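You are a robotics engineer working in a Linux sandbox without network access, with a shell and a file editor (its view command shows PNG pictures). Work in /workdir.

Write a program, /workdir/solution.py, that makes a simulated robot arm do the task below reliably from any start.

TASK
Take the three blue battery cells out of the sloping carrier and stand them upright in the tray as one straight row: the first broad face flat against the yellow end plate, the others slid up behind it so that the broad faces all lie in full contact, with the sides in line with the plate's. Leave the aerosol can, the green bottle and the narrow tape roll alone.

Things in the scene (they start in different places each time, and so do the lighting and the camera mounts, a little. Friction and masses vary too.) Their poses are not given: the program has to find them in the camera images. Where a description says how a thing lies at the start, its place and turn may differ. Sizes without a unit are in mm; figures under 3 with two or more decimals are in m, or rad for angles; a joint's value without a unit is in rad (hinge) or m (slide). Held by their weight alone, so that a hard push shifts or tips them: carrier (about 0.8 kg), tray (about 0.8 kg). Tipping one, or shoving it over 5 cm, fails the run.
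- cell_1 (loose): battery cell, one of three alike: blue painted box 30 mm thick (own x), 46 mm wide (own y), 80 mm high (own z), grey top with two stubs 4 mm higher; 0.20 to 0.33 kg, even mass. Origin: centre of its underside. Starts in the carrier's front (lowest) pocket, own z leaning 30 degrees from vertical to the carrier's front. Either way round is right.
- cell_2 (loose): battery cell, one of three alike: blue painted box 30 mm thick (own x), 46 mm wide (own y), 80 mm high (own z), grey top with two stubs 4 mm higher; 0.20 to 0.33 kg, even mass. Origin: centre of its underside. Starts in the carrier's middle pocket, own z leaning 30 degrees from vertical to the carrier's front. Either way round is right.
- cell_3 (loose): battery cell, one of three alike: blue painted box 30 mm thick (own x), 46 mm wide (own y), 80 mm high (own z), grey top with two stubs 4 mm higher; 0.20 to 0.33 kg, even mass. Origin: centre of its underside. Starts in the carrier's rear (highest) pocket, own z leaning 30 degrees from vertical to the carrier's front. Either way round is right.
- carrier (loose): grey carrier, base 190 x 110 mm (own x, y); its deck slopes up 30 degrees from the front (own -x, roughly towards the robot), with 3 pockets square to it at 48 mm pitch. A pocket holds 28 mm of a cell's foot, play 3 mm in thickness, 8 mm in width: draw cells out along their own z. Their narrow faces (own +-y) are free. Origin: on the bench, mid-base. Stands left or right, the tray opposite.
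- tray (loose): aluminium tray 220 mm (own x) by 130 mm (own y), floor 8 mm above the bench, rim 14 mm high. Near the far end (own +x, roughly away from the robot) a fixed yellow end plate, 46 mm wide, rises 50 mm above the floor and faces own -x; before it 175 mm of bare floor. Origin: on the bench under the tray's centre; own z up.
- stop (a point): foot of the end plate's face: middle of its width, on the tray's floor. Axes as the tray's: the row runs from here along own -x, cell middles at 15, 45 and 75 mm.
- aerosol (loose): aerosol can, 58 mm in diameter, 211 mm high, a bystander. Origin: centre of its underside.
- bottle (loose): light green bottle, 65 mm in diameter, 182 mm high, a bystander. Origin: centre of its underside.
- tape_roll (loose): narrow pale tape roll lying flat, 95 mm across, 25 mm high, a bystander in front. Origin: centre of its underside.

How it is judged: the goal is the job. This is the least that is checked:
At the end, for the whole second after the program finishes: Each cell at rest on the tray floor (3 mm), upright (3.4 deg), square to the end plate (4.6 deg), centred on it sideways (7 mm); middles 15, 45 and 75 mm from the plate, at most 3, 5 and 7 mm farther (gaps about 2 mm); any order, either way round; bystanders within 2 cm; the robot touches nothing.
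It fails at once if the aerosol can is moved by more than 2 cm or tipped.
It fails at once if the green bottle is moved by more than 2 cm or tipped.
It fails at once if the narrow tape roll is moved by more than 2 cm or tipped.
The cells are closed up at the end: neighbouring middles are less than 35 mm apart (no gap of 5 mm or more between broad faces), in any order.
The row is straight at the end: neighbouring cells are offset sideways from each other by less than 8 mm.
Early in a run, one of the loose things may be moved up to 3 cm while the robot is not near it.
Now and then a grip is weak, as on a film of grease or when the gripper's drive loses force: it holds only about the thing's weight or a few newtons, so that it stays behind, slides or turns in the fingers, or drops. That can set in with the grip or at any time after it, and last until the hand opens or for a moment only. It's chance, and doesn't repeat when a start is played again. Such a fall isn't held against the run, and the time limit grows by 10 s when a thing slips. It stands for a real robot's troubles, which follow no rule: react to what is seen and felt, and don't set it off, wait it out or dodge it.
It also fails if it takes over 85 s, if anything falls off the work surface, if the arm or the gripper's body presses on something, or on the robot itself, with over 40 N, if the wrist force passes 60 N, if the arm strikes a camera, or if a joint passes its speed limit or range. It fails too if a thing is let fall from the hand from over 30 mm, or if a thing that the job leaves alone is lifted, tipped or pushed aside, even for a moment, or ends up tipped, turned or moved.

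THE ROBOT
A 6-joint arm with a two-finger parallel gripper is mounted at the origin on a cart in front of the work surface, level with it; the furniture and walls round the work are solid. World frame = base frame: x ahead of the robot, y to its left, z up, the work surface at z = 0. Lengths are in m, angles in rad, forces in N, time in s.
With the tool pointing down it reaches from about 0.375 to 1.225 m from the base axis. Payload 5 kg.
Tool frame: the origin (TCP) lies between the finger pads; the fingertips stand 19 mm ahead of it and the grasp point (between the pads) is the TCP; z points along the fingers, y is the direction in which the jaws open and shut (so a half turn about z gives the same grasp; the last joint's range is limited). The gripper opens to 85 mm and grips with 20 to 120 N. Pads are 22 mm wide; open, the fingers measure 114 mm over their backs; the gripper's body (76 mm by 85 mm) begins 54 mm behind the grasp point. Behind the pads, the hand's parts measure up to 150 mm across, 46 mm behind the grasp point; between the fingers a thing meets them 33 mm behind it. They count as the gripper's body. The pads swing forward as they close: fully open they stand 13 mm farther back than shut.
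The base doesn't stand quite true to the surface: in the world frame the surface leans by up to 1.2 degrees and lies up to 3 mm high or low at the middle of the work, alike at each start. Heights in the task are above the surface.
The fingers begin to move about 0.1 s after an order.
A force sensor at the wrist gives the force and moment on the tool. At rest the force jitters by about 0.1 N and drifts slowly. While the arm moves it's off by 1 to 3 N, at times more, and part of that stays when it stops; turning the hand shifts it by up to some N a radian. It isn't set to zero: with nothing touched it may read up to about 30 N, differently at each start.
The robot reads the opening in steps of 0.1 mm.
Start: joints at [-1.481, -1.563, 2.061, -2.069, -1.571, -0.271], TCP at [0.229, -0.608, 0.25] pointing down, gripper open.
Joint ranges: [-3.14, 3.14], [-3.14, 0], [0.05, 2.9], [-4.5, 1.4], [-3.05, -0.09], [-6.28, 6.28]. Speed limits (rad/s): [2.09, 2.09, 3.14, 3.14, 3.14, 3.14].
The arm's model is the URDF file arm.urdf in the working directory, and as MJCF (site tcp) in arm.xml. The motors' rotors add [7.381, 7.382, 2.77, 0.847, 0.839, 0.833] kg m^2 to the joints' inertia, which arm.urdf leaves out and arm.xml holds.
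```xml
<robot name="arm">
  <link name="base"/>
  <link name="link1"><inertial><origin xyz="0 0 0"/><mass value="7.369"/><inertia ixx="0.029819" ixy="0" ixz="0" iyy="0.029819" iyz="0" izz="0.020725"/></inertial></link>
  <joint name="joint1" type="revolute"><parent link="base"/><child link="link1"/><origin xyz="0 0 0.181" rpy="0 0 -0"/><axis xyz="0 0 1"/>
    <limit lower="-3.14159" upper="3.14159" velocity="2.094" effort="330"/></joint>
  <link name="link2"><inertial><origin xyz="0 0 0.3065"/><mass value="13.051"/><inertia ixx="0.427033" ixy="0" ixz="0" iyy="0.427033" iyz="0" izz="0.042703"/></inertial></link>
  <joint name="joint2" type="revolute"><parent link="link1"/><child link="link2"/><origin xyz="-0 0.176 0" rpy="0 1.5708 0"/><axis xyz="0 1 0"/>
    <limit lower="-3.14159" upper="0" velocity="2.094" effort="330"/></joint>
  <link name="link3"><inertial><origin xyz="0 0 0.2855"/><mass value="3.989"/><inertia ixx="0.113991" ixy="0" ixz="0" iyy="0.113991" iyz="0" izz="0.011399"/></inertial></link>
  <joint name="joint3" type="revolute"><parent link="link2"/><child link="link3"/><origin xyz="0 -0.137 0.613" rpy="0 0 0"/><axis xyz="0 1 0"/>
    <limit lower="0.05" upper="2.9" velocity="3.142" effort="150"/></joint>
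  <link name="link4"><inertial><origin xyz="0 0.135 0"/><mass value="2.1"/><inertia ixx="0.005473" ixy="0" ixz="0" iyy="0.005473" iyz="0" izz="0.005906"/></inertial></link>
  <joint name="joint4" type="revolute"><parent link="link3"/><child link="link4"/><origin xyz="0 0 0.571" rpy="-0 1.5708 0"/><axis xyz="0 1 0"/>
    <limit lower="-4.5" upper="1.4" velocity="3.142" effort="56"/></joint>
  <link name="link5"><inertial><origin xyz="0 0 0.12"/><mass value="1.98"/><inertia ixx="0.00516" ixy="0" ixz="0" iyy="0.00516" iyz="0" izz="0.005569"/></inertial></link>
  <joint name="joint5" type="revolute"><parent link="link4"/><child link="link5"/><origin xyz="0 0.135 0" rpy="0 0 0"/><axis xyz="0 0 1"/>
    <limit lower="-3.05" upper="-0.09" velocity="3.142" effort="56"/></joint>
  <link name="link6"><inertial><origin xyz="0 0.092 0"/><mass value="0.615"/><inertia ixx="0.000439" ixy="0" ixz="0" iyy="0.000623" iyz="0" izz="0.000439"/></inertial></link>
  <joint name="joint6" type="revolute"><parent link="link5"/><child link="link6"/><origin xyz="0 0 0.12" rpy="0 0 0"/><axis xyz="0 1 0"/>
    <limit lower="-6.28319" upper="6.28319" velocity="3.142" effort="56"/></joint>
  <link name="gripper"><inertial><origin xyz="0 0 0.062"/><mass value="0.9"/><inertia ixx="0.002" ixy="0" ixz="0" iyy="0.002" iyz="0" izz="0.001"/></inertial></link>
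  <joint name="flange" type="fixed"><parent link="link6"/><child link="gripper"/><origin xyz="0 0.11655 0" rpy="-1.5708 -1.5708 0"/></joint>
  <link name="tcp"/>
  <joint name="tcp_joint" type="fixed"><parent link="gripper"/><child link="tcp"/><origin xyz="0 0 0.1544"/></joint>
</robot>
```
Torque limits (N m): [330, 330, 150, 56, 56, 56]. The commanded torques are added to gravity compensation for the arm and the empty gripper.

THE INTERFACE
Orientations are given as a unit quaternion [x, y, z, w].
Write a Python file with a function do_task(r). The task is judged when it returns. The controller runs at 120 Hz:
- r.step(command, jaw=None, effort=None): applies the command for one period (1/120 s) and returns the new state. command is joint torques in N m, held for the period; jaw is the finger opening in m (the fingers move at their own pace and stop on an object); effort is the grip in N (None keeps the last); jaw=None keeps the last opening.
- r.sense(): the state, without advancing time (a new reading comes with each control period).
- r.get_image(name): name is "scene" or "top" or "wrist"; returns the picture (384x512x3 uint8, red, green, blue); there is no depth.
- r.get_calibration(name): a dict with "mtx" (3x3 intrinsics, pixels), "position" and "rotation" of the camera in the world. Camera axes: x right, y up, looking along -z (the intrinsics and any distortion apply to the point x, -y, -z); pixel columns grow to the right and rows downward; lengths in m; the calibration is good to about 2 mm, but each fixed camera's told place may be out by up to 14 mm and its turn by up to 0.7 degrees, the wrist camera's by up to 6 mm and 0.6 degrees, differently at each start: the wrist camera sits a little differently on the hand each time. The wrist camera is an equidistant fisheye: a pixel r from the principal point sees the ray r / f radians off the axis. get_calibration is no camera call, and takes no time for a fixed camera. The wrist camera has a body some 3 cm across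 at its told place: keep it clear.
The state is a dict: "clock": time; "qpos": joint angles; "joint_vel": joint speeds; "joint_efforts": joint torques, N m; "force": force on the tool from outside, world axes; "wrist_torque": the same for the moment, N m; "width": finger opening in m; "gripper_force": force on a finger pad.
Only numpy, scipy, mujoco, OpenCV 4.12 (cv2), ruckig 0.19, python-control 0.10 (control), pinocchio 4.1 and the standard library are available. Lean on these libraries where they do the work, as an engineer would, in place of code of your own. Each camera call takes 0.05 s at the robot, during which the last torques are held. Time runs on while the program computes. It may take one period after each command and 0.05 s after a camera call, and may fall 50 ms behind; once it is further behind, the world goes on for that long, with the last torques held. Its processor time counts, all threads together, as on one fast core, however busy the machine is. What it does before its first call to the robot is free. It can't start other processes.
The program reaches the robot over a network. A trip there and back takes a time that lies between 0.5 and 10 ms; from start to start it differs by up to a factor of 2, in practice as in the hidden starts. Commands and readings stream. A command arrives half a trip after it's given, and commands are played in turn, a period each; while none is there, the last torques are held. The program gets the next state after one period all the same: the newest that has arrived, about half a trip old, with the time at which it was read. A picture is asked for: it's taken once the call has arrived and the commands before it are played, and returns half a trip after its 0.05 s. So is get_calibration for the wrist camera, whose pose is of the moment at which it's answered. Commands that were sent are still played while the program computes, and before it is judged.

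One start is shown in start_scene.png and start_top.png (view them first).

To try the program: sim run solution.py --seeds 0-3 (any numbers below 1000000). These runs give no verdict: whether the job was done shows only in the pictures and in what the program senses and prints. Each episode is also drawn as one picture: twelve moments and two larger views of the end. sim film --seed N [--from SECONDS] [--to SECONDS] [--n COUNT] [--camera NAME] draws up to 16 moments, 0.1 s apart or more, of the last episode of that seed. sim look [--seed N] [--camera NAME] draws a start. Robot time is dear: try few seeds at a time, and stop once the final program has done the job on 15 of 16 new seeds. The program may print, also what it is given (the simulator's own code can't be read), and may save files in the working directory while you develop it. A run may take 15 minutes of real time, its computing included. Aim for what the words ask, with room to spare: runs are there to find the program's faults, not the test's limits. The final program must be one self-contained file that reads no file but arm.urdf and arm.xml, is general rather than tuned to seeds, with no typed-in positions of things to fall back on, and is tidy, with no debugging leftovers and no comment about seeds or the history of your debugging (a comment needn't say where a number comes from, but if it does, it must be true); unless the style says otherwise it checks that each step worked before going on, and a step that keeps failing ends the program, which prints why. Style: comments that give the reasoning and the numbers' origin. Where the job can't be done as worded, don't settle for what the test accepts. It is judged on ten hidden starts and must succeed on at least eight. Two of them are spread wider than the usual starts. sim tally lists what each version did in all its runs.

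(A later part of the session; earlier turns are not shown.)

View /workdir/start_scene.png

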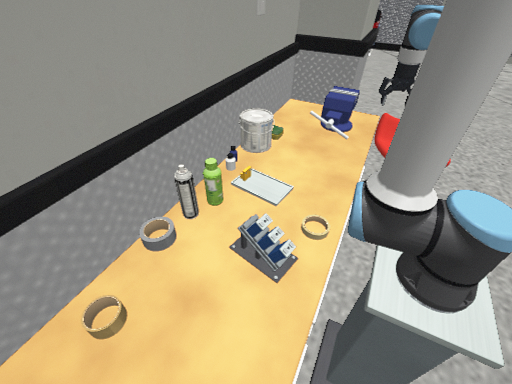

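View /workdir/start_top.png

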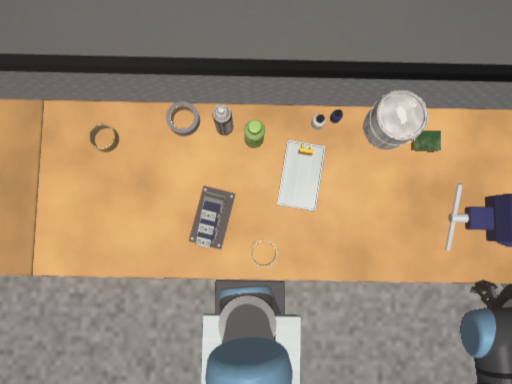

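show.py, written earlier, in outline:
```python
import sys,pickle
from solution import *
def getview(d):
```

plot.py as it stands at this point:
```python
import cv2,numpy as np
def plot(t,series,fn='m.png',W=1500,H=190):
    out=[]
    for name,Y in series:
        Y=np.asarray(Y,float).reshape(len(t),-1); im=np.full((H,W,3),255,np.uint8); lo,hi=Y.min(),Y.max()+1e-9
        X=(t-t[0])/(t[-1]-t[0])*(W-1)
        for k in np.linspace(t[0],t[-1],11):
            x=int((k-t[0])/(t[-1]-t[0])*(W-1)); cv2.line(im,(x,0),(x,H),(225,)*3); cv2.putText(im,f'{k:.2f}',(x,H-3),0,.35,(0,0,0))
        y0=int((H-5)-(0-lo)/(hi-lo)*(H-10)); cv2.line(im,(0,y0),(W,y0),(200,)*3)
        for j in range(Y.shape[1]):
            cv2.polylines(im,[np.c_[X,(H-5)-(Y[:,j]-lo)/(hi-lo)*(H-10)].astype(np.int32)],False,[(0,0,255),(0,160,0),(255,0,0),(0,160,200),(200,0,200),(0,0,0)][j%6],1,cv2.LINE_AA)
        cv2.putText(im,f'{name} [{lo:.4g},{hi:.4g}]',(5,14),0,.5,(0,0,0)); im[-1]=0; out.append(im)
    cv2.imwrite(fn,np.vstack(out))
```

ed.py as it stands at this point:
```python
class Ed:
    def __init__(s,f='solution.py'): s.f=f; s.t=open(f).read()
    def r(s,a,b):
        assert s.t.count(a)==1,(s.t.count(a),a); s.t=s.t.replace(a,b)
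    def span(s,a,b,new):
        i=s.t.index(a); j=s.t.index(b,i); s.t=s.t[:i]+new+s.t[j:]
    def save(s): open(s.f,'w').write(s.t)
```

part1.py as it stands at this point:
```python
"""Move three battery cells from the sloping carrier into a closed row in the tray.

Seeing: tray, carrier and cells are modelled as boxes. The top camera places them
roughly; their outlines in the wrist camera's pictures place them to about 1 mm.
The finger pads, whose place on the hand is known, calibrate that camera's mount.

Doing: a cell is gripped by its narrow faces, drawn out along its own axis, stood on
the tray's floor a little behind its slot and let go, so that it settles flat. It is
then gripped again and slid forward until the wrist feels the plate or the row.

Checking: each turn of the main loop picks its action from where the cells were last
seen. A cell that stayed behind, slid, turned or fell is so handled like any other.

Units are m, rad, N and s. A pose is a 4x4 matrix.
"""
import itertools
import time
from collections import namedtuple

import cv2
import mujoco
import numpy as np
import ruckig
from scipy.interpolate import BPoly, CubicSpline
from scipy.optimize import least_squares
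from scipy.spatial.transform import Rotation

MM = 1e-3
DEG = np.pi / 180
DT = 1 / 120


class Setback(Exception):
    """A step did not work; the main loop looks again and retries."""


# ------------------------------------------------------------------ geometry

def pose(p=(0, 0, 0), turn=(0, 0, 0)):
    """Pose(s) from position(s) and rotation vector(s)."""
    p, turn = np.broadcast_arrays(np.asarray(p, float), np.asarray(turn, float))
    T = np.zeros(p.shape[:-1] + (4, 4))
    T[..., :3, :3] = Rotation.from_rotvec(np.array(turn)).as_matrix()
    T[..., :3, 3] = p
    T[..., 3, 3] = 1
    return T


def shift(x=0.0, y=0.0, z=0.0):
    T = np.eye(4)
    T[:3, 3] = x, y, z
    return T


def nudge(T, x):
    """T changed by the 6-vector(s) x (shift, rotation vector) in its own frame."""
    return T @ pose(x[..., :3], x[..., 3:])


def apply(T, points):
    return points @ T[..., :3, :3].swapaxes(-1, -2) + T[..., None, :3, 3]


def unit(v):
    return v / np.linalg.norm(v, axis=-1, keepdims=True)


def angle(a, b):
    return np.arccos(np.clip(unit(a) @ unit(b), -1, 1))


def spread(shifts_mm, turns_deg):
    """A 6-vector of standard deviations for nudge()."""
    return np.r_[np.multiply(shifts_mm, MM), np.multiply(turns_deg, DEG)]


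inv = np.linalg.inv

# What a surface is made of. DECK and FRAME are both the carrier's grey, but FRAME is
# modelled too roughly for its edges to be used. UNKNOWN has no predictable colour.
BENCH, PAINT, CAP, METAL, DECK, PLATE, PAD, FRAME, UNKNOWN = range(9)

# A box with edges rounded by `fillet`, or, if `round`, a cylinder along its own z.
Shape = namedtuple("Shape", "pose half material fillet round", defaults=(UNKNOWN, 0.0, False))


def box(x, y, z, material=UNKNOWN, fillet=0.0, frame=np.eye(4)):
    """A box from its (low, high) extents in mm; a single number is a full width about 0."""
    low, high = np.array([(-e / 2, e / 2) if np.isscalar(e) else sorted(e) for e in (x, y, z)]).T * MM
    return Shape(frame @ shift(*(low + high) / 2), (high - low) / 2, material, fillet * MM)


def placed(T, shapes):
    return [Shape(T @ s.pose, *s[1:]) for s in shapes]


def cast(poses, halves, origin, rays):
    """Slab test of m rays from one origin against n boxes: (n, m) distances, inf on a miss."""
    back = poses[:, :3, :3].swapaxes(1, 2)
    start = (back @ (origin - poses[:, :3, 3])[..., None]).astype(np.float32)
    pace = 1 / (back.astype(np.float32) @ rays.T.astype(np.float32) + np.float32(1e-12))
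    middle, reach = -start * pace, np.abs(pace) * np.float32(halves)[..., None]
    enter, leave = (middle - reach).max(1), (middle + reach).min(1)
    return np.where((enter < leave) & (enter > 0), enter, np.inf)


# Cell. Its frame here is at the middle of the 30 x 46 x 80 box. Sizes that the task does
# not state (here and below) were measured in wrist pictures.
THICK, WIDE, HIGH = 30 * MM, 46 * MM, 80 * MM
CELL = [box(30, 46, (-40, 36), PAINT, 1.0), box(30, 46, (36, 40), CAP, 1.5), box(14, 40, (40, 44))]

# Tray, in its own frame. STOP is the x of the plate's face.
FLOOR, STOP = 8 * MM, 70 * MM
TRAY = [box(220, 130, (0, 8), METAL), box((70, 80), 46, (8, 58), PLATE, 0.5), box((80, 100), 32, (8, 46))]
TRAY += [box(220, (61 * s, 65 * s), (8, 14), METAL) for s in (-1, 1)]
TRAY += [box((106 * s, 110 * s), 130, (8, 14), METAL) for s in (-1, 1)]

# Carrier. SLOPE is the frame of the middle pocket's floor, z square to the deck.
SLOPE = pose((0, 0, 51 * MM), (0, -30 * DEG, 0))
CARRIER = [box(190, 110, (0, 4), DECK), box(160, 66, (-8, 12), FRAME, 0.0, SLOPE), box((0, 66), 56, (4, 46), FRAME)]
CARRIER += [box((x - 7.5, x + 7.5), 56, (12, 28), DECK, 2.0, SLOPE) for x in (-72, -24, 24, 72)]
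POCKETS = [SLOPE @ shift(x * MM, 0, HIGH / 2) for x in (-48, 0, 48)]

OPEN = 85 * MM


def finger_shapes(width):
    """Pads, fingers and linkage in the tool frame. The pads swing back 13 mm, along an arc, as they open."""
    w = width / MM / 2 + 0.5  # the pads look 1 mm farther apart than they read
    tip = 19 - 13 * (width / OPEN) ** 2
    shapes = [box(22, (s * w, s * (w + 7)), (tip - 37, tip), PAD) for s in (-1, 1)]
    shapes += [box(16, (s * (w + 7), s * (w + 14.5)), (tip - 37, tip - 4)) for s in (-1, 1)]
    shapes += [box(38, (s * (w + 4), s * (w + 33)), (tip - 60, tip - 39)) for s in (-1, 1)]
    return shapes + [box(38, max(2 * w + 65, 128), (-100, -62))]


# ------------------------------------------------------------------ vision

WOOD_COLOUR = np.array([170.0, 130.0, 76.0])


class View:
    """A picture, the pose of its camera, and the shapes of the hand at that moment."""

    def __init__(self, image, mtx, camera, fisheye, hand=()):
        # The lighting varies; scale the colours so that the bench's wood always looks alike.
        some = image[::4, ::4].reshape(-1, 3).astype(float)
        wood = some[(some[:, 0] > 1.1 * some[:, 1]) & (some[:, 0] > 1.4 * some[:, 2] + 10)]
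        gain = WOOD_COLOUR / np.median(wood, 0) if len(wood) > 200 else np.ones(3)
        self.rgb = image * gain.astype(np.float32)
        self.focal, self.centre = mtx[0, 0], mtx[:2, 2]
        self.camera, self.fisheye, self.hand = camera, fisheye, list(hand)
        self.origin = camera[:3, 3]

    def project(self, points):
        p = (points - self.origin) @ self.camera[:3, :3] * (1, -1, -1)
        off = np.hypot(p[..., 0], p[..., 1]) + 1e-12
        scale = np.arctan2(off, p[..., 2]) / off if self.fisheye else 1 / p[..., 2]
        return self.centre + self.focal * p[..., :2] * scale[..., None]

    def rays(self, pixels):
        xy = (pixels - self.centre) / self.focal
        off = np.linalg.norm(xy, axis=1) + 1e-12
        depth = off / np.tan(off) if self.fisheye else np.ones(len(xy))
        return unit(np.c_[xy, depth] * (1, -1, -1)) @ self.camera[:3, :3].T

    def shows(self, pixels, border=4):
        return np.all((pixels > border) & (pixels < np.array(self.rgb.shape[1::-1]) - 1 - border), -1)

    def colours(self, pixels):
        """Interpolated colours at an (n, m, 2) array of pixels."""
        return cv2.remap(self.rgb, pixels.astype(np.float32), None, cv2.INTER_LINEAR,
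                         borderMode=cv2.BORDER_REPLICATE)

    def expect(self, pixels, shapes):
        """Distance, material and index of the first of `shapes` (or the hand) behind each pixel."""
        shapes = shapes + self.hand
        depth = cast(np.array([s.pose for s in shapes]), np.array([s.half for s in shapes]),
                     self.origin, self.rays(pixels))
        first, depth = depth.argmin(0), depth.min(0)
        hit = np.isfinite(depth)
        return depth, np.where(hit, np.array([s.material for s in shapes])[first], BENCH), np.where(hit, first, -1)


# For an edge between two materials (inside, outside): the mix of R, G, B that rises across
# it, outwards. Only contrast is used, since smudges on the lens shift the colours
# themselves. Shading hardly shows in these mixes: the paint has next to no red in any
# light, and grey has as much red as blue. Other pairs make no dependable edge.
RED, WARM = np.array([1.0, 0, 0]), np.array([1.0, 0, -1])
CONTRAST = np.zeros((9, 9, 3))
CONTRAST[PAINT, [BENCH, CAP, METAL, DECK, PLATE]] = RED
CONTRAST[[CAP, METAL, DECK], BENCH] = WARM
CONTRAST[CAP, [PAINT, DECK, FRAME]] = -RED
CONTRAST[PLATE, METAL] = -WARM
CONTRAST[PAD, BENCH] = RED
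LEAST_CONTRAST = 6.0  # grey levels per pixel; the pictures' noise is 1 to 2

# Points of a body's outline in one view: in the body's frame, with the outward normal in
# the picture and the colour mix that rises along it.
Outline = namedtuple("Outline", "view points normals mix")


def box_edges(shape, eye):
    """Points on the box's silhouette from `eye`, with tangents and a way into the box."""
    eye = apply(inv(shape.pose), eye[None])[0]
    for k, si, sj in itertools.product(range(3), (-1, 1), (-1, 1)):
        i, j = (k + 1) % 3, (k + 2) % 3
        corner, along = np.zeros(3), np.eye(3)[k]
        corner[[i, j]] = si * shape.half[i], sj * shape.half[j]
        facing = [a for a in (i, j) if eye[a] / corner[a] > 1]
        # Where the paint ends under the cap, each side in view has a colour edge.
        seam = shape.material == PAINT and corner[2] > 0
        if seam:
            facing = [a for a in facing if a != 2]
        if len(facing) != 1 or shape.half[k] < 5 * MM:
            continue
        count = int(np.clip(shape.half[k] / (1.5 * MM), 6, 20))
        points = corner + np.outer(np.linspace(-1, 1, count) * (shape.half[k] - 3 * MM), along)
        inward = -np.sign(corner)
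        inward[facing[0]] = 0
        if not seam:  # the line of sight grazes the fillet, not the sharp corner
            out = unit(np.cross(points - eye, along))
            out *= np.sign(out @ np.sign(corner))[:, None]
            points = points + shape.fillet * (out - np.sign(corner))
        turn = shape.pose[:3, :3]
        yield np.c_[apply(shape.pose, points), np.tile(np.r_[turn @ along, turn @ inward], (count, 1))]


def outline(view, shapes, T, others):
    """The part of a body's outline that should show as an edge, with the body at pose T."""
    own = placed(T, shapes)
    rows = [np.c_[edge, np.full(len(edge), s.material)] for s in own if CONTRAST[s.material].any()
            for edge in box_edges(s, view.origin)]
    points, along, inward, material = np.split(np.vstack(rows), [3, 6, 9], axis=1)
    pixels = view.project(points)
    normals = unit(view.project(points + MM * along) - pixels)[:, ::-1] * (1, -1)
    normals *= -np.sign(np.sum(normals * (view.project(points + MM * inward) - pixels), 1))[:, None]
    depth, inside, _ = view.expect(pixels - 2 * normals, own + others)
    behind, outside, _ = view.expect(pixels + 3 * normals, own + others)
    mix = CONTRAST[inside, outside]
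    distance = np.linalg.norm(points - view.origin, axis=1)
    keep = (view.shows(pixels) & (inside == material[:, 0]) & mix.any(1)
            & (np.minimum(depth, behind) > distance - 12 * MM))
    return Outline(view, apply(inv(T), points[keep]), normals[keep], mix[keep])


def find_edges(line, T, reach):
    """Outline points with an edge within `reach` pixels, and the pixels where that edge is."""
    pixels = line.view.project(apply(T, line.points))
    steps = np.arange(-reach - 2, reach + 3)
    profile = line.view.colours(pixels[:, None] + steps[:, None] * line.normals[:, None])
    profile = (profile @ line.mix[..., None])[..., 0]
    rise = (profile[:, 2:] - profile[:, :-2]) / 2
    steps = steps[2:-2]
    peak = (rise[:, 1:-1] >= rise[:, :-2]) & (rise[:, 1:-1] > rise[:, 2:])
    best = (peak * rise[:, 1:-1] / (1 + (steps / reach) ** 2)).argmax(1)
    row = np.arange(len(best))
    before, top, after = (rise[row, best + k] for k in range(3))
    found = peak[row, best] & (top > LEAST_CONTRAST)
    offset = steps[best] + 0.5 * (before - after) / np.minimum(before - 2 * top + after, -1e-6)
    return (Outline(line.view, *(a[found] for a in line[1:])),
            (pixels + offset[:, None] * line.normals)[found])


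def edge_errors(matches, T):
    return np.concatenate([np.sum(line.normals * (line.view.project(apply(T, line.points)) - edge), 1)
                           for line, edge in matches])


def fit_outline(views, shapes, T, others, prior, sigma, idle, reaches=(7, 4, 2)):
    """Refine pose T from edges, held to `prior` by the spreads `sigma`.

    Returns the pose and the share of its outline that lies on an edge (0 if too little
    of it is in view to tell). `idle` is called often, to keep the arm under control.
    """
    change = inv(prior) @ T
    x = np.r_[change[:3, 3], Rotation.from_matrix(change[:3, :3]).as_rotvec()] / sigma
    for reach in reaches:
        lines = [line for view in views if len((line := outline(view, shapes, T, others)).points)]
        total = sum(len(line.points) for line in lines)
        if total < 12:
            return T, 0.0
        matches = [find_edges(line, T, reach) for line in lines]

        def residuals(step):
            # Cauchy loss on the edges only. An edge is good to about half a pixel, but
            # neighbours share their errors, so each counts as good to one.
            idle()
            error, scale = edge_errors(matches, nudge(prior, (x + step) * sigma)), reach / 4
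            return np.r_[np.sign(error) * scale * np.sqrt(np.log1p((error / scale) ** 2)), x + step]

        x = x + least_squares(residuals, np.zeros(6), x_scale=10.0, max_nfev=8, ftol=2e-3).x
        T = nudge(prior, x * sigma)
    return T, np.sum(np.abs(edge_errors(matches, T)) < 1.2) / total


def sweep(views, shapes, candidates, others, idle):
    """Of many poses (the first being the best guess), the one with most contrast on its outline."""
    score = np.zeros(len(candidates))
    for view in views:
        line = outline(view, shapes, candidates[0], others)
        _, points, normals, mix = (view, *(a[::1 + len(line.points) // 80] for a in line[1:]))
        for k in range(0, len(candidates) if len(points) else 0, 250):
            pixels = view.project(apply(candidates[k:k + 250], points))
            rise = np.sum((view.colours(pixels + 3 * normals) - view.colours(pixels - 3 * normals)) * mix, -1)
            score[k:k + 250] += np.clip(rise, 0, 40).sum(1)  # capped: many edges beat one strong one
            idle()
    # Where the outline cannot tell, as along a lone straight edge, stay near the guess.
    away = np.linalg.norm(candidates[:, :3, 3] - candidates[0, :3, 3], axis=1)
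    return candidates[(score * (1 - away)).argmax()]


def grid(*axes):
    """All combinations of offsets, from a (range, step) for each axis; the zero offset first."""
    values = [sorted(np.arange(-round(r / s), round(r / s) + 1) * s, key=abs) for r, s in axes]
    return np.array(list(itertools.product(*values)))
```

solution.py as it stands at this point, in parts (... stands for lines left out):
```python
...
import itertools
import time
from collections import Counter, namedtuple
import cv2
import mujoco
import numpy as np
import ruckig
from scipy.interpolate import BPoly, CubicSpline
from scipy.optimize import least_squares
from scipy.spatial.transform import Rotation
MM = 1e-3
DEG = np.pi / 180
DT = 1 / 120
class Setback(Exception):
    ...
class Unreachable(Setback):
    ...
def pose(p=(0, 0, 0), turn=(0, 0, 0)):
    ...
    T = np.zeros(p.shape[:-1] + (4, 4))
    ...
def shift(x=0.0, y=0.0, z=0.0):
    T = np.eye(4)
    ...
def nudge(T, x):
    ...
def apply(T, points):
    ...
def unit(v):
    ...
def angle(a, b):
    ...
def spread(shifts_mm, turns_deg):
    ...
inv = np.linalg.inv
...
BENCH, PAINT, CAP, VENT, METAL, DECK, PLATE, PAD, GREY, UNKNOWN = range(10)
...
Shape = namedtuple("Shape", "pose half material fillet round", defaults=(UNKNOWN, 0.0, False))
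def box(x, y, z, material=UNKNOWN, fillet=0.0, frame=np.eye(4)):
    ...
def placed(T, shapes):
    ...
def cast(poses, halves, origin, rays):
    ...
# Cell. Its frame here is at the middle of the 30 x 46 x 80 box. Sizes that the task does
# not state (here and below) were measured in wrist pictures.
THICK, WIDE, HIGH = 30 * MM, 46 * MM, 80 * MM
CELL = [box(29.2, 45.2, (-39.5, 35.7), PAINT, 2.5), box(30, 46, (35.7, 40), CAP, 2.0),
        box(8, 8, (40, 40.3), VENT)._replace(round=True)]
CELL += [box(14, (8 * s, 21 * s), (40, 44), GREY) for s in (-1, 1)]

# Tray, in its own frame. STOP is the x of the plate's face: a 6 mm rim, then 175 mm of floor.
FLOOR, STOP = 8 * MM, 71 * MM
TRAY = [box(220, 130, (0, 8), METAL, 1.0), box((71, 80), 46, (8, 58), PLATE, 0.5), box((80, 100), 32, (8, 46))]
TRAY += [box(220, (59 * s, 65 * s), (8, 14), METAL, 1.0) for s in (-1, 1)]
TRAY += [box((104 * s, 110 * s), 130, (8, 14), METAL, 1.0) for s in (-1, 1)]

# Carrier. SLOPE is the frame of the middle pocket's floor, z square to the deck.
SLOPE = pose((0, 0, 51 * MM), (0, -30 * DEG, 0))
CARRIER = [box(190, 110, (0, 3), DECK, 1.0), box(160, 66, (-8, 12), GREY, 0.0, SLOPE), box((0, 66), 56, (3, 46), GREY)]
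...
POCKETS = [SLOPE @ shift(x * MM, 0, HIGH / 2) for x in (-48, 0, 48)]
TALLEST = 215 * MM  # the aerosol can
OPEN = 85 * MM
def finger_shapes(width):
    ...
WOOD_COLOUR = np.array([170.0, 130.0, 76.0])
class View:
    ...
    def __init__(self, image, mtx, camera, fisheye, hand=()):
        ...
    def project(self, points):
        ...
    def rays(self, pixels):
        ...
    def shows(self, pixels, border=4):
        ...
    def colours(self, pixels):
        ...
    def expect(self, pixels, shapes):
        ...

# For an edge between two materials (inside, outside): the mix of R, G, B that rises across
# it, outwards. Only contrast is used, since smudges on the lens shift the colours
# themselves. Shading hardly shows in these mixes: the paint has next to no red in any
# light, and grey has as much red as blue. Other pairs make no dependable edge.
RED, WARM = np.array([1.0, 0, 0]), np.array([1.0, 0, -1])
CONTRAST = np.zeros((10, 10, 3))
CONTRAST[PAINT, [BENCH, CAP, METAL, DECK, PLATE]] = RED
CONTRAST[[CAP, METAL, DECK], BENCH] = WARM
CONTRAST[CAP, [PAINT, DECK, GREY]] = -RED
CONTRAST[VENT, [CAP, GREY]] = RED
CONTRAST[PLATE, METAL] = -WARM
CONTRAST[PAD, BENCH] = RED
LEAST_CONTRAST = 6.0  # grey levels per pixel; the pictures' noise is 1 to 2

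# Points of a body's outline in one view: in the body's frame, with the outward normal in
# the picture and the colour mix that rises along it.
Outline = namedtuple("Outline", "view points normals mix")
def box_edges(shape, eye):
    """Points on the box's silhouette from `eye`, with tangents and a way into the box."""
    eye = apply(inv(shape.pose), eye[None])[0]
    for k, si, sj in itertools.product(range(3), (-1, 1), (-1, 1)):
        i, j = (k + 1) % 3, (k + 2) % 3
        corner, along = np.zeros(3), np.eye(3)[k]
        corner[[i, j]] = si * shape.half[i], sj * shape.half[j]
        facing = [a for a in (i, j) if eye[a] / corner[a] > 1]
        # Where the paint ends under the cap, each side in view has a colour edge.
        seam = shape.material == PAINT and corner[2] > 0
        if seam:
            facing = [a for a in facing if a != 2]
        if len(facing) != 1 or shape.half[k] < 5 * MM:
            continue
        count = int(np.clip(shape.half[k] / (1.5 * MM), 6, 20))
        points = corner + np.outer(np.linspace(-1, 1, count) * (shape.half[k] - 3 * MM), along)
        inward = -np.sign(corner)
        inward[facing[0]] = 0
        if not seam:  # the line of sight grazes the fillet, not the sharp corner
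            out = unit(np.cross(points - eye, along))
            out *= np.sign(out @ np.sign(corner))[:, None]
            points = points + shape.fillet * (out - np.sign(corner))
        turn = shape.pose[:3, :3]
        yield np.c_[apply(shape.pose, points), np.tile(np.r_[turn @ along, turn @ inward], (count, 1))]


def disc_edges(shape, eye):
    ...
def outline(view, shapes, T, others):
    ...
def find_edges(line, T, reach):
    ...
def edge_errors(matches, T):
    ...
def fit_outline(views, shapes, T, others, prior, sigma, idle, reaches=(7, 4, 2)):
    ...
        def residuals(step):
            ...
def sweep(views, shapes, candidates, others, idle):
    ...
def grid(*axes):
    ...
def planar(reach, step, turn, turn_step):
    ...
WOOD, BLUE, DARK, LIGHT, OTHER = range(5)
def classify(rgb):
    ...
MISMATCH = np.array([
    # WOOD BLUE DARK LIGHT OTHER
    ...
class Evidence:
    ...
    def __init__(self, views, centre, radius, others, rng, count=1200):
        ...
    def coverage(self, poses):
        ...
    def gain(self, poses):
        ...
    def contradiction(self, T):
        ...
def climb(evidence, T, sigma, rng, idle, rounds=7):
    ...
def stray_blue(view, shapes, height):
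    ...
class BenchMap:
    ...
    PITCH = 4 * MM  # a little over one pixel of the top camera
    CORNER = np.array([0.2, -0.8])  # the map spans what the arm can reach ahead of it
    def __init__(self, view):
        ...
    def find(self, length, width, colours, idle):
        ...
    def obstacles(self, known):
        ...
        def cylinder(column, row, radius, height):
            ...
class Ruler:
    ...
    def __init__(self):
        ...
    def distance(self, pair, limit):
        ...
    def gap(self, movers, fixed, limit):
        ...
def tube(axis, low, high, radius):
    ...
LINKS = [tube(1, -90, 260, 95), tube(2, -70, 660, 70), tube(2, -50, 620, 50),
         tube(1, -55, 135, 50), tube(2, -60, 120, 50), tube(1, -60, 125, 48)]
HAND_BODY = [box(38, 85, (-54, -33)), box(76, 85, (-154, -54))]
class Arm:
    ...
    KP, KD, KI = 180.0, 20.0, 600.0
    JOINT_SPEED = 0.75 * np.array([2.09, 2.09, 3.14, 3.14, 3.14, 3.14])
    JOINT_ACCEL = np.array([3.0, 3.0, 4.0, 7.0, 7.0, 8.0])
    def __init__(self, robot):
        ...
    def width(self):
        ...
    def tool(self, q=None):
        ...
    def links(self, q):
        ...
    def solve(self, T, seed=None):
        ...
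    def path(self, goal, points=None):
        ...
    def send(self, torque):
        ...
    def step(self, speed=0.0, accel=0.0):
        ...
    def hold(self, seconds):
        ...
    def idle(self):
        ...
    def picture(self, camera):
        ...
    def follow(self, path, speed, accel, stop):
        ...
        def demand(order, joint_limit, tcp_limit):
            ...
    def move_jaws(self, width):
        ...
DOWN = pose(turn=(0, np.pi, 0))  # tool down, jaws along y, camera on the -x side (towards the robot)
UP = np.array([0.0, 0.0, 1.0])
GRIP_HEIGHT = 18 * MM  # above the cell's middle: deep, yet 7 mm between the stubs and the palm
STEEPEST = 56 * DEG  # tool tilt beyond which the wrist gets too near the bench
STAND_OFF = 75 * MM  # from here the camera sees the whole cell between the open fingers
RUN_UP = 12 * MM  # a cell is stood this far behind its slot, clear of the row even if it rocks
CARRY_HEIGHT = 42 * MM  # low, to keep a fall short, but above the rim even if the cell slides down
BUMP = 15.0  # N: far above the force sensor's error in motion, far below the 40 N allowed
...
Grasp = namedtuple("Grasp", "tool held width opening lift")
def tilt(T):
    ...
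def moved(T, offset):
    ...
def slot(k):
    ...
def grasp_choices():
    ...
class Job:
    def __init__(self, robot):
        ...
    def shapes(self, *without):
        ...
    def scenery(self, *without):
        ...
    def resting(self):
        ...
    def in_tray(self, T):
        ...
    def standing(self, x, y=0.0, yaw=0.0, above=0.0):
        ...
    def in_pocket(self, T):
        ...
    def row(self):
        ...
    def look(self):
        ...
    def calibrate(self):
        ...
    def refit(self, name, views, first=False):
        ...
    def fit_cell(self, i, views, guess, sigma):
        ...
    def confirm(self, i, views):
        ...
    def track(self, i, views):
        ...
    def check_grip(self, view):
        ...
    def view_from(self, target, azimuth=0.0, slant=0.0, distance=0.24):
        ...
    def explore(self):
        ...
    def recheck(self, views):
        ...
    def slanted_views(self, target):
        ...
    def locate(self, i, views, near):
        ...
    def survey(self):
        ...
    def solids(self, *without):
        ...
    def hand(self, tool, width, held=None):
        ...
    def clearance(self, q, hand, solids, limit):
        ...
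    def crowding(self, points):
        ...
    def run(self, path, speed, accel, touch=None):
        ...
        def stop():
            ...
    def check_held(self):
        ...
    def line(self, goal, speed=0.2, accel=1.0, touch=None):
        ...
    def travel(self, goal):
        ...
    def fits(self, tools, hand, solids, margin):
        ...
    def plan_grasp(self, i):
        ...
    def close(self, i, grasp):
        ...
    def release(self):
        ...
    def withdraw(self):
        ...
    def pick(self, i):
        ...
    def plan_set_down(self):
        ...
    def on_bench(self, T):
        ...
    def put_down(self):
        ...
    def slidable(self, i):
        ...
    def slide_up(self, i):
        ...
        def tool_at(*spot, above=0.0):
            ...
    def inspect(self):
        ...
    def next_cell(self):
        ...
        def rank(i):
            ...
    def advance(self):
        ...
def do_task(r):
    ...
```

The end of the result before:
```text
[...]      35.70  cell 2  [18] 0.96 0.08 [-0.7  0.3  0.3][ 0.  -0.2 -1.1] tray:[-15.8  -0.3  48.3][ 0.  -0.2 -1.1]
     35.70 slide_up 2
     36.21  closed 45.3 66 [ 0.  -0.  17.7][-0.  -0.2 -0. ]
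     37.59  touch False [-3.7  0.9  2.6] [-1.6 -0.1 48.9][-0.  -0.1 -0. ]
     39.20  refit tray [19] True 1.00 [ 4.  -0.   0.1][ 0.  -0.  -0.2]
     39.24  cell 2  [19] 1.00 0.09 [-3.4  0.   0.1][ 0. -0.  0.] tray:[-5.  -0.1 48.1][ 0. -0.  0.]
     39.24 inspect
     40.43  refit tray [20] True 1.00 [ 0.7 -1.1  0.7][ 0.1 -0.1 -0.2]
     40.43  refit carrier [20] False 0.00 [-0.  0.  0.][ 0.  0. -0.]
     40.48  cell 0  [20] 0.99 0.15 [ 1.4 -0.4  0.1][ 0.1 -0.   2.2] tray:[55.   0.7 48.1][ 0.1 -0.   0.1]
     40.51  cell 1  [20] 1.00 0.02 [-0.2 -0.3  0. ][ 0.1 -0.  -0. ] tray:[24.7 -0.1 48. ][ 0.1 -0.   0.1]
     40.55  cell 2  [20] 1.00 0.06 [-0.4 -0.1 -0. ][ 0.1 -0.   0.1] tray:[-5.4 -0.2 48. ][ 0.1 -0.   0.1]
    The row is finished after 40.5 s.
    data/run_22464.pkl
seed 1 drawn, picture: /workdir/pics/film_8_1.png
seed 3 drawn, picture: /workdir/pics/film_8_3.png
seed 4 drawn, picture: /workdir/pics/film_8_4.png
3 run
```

```bash
cd /workdir; cat > res.py <<'E'
from show import *
ims=[]
for a in sys.argv[1:]:
    f,n=a.split(':'); L=pickle.load(open(f'data/run_{f}.pkl','rb')); d=L['views'][int(n)]; v=getview(d); st=d.get('after',d['before'])
    i,g,s,T=d['cell'][-1]; T=g if T is None else T
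    oth=placed(st['tray'],TRAY)+placed(st['carrier'],CARRIER)+[x for k,c in enumerate(st['cells']) if k!=i and k not in st.get('lost',()) for x in placed(c,CELL)]
    l=outline(v,CELL,T,oth); c=v.project(T[:3,3]).astype(int); sc=4; x0,y0=max(c[0]-75,0),min(max(c[1]-65,0),384-160)
    im=draw(v,[],sc,(0,384,0,512)).copy(); l2,e=find_edges(l,T,4)
    for p in v.project(apply(T,l.points)): cv2.circle(im,np.int32((p+.5)*sc-.5),2,(0,0,255),-1)
    for p in e: cv2.circle(im,np.int32((p+.5)*sc-.5),1,(0,255,0),-1)
    im=im[y0*sc:(y0+160)*sc,x0*sc:(x0+150)*sc].copy(); cv2.putText(im,a,(5,20),0,.7,(255,255,255),2); ims.append(im)
while len(ims)%3: ims.append(ims[0]*0)
cv2.imwrite('m2.png',np.vstack([np.hstack(ims[i:i+3]) for i in range(0,len(ims),3)]))
E
python res.py 53118:3 53118:4 60626:15 22464:6 22464:7 22464:9
python -c "
from plot import *; import pickle
for f in (53118,60626,22464):
    L=pickle.load(open(f'data/run_{f}.pkl','rb'))['steps']; k=(L[:,10]<.047)&(L[:,11]<50); print(f,L[k,0].round(2))
L=pickle.load(open('data/run_53118.pkl','rb'))['steps']
L=L[(L[:,0]>7)&(L[:,0]<17)]
plot(L[:,0],[('e',L[:,1:7]),('F',L[:,7:10]-L[0,7:10]),('w',L[:,10].clip(0,.047)),('gf',L[:,11]),('tau',L[:,21:27])])
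"
```

View /workdir/m2.png

View /workdir/m.png

```text
53118 [ 7.51  7.52  8.83  8.84  8.85  8.86  8.87  8.88  8.88  8.89  8.9  13.82
 13.83 14.72 14.72 16.29 16.3  21.13 21.14 27.18 27.19 27.93 27.94 29.51
 29.52 33.78 33.79 38.89 38.9  39.67 39.67 41.24 41.25]
60626 [ 7.39  7.4  13.73 13.74 17.08 17.09 18.68 18.68 23.43 23.44 29.35 29.36
 30.1  30.11 31.68 31.68 35.89 35.9  37.42 37.42 41.87 41.88 47.23 47.24
 48.01 48.02 49.58 49.59]
22464 [ 7.22  7.22 12.73 12.74 13.55 13.56 14.97 19.12 19.13 24.08 24.09 24.87
 24.88 26.44 26.45 30.57 30.58 35.34 35.35 36.13 36.14 37.71 37.72]
```

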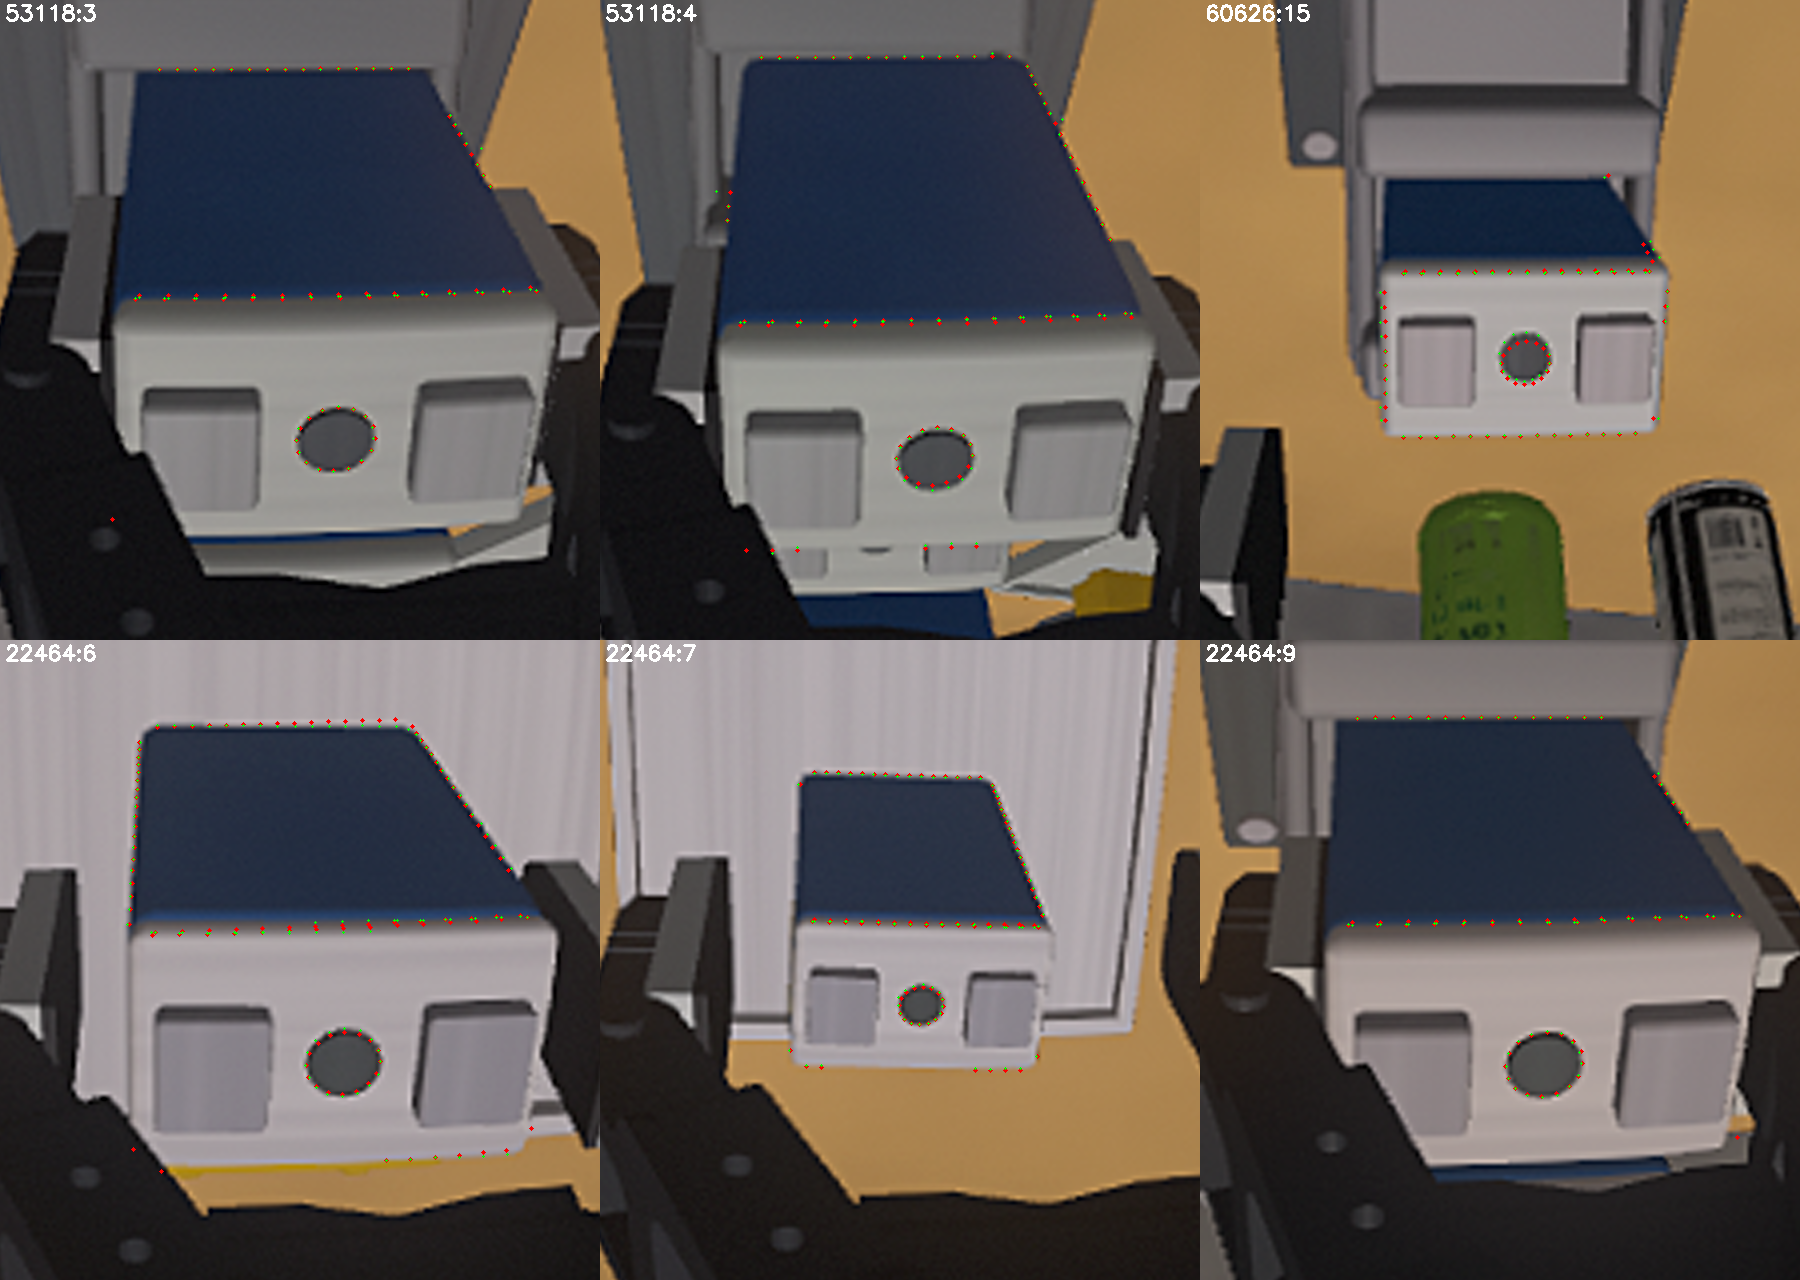

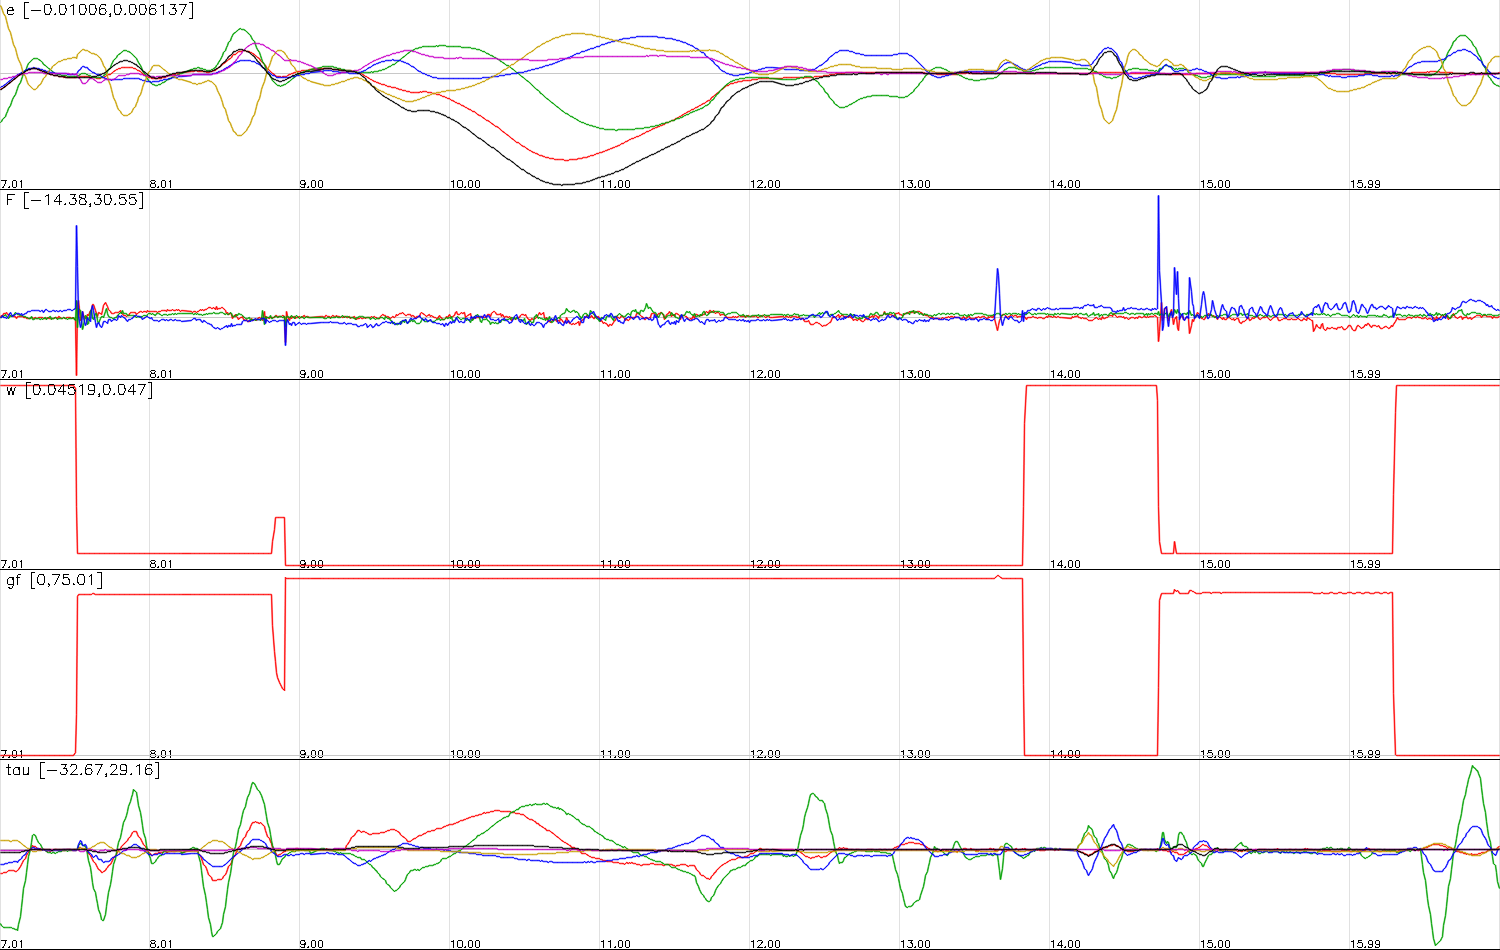

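```bash
cd /workdir; python - <<'E'
from ed import Ed
e=Ed()
e.span("        # Where the paint ends under the cap","        if len(facing) != 1","")
e.span("        if not seam:","        turn = shape.pose","""        out = unit(np.cross(points - eye, along))  # the line of sight grazes the fillet, not the sharp corner
        points += shape.fillet * (out * np.sign(out @ np.sign(corner))[:, None] - np.sign(corner))
""")
e.span("CONTRAST[PAINT, [BENCH","CONTRAST[VENT","""CONTRAST[PAINT, [BENCH, METAL, PLATE]] = RED
CONTRAST[PAINT, [CAP, DECK, GREY]] = WARM
CONTRAST[[CAP, METAL, DECK], BENCH] = WARM
CONTRAST[CAP, PAINT] = -WARM
""")
e.r("FLOOR, STOP = 8 * MM, 71 * MM","FLOOR, STOP = 8 * MM, 70 * MM"); e.r("a 6 mm rim","a 5 mm rim"); e.r("box((71, 80)","box((70, 80)"); e.r("59 * s","60 * s"); e.r("104 * s","105 * s")
e.save()
E
cat > geo4.py <<'E'
from show import *
from scipy.optimize import minimize
items=[]
for f in (53118,60626,22464):
    L=pickle.load(open(f'data/run_{f}.pkl','rb'))
    for n,d in enumerate(L['views']):
        st=d.get('after',d['before'])
        for i,g,s,T in d.get('cell',[]):
            if T is None or st['holding']==i: continue
            l=inv(st['tray'])@T
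            if abs(l[2,3]-.048)>.003: continue
            G=st['tray']@pose((l[0,3],l[1,3],.048),(0,0,np.arctan2(l[1,0],l[0,0])))
            items.append((getview(d),G,st,i))
print(len(items))
def mk(p): return [box(p[0],p[1],(-40,37),PAINT,p[2]),box(p[3],p[4],(40-p[5],40),CAP,p[6]),box(p[7],p[7],(40+p[8],40.3+p[8]),VENT)._replace(round=True)]+CELL[3:]
def cost(p,free=False):
    C=mk(p); es=[]; zs=[]
    for v,G,st,i in items:
        oth=placed(st['tray'],TRAY)+[x for k,c in enumerate(st['cells']) if k!=i for x in placed(c,C)]
        T,s=fit_outline([v],C,G,oth,G,spread((4,4,6),(.3,6,3)) if free else spread((4,4,.2),(.1,.1,4)),lambda:0,(3,2))
        e=edge_errors([find_edges(outline(v,C,T,oth),T,2)],T); es.append(e); D=inv(G)@T; zs.append((np.linalg.norm(v.origin-G[:3,3]),D[2,3]*1e3,D[0,2]/DEG))
    if free:
        zs=np.array(zs); return [(k.sum(),zs[k].mean(0)[1:],zs[k].std(0)[1:]) for k in (zs[:,0]<.18,(zs[:,0]>.18)&(zs[:,0]<.27),zs[:,0]>.27)]
    return np.mean(np.log1p((np.concatenate(es)/.3)**2))
p=np.array([30,46,2.5,30,46,5,2,8,0.])
print(cost(p),cost(p,True))
fr=[int(a) for a in sys.argv[1]]
for st in (.6,.4,.25,.15):
    for k in fr:
        cs=[cost(p+np.eye(9)[k]*d) for d in (-st,0,st)]; a=cs[0]-2*cs[1]+cs[2]
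        p[k]+=np.clip((cs[0]-cs[2])/2/a,-1.5,1.5)*st if a>0 else (np.argmin(cs)-1)*st
    print(p,cost(p))
print(cost(p,True))
E
export OMP_NUM_THREADS=1 OPENBLAS_NUM_THREADS=1; python geo4.py 2567 >o1 & python geo4.py 256701348 >o2; wait; cat o1 o2
```

```text
28
0.9234354712318473 [(np.int64(9), array([ 0.34, -1.02]), array([0.25, 0.13])), (np.int64(10), array([-1.11, -0.82]), array([0.33, 0.16])), (np.int64(9), array([-1.  , -0.24]), array([0.46, 0.31]))]
[30.   46.    3.4  30.   46.    5.6   1.85  8.36  0.  ] 0.4967856883347245
[30.   46.    3.73 30.   46.    5.68  1.92  8.35  0.  ] 0.4756223030529818
[30.   46.    3.75 30.   46.    5.77  1.99  8.35  0.  ] 0.470487669436148
[30.   46.    3.7  30.   46.    5.86  2.04  8.36  0.  ] 0.46678802208150677
[(np.int64(9), array([ 0.53, -0.51]), array([0.39, 0.18])), (np.int64(10), array([-0.18, -0.39]), array([0.41, 0.17])), (np.int64(9), array([-0.55, -0.27]), array([0.42, 0.4 ]))]
28
0.9234354712318473 [(np.int64(9), array([ 0.34, -1.02]), array([0.25, 0.13])), (np.int64(10), array([-1.11, -0.82]), array([0.33, 0.16])), (np.int64(9), array([-1.  , -0.24]), array([0.46, 0.31]))]
[29.1  46.25  3.4  30.05 45.55  5.6   1.85  8.36 -0.88] 0.28560272152695215
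[28.91 46.33  3.54 30.04 45.58  5.65  1.9   7.96 -1.28] 0.265887070128832
[28.84 46.34  3.51 30.03 45.61  5.65  1.92  7.71 -1.53] 0.26424231417931165
[28.79 46.33  3.45 30.03 45.62  5.68  1.94  7.56 -1.68] 0.2625804541462854
[(np.int64(9), array([ 0.62, -0.15]), array([0.6, 0.2])), (np.int64(10), array([-0.97,  0.08]), array([0.53, 0.2 ])), (np.int64(9), array([-0.56, -0.24]), array([0.45, 0.72]))]
```

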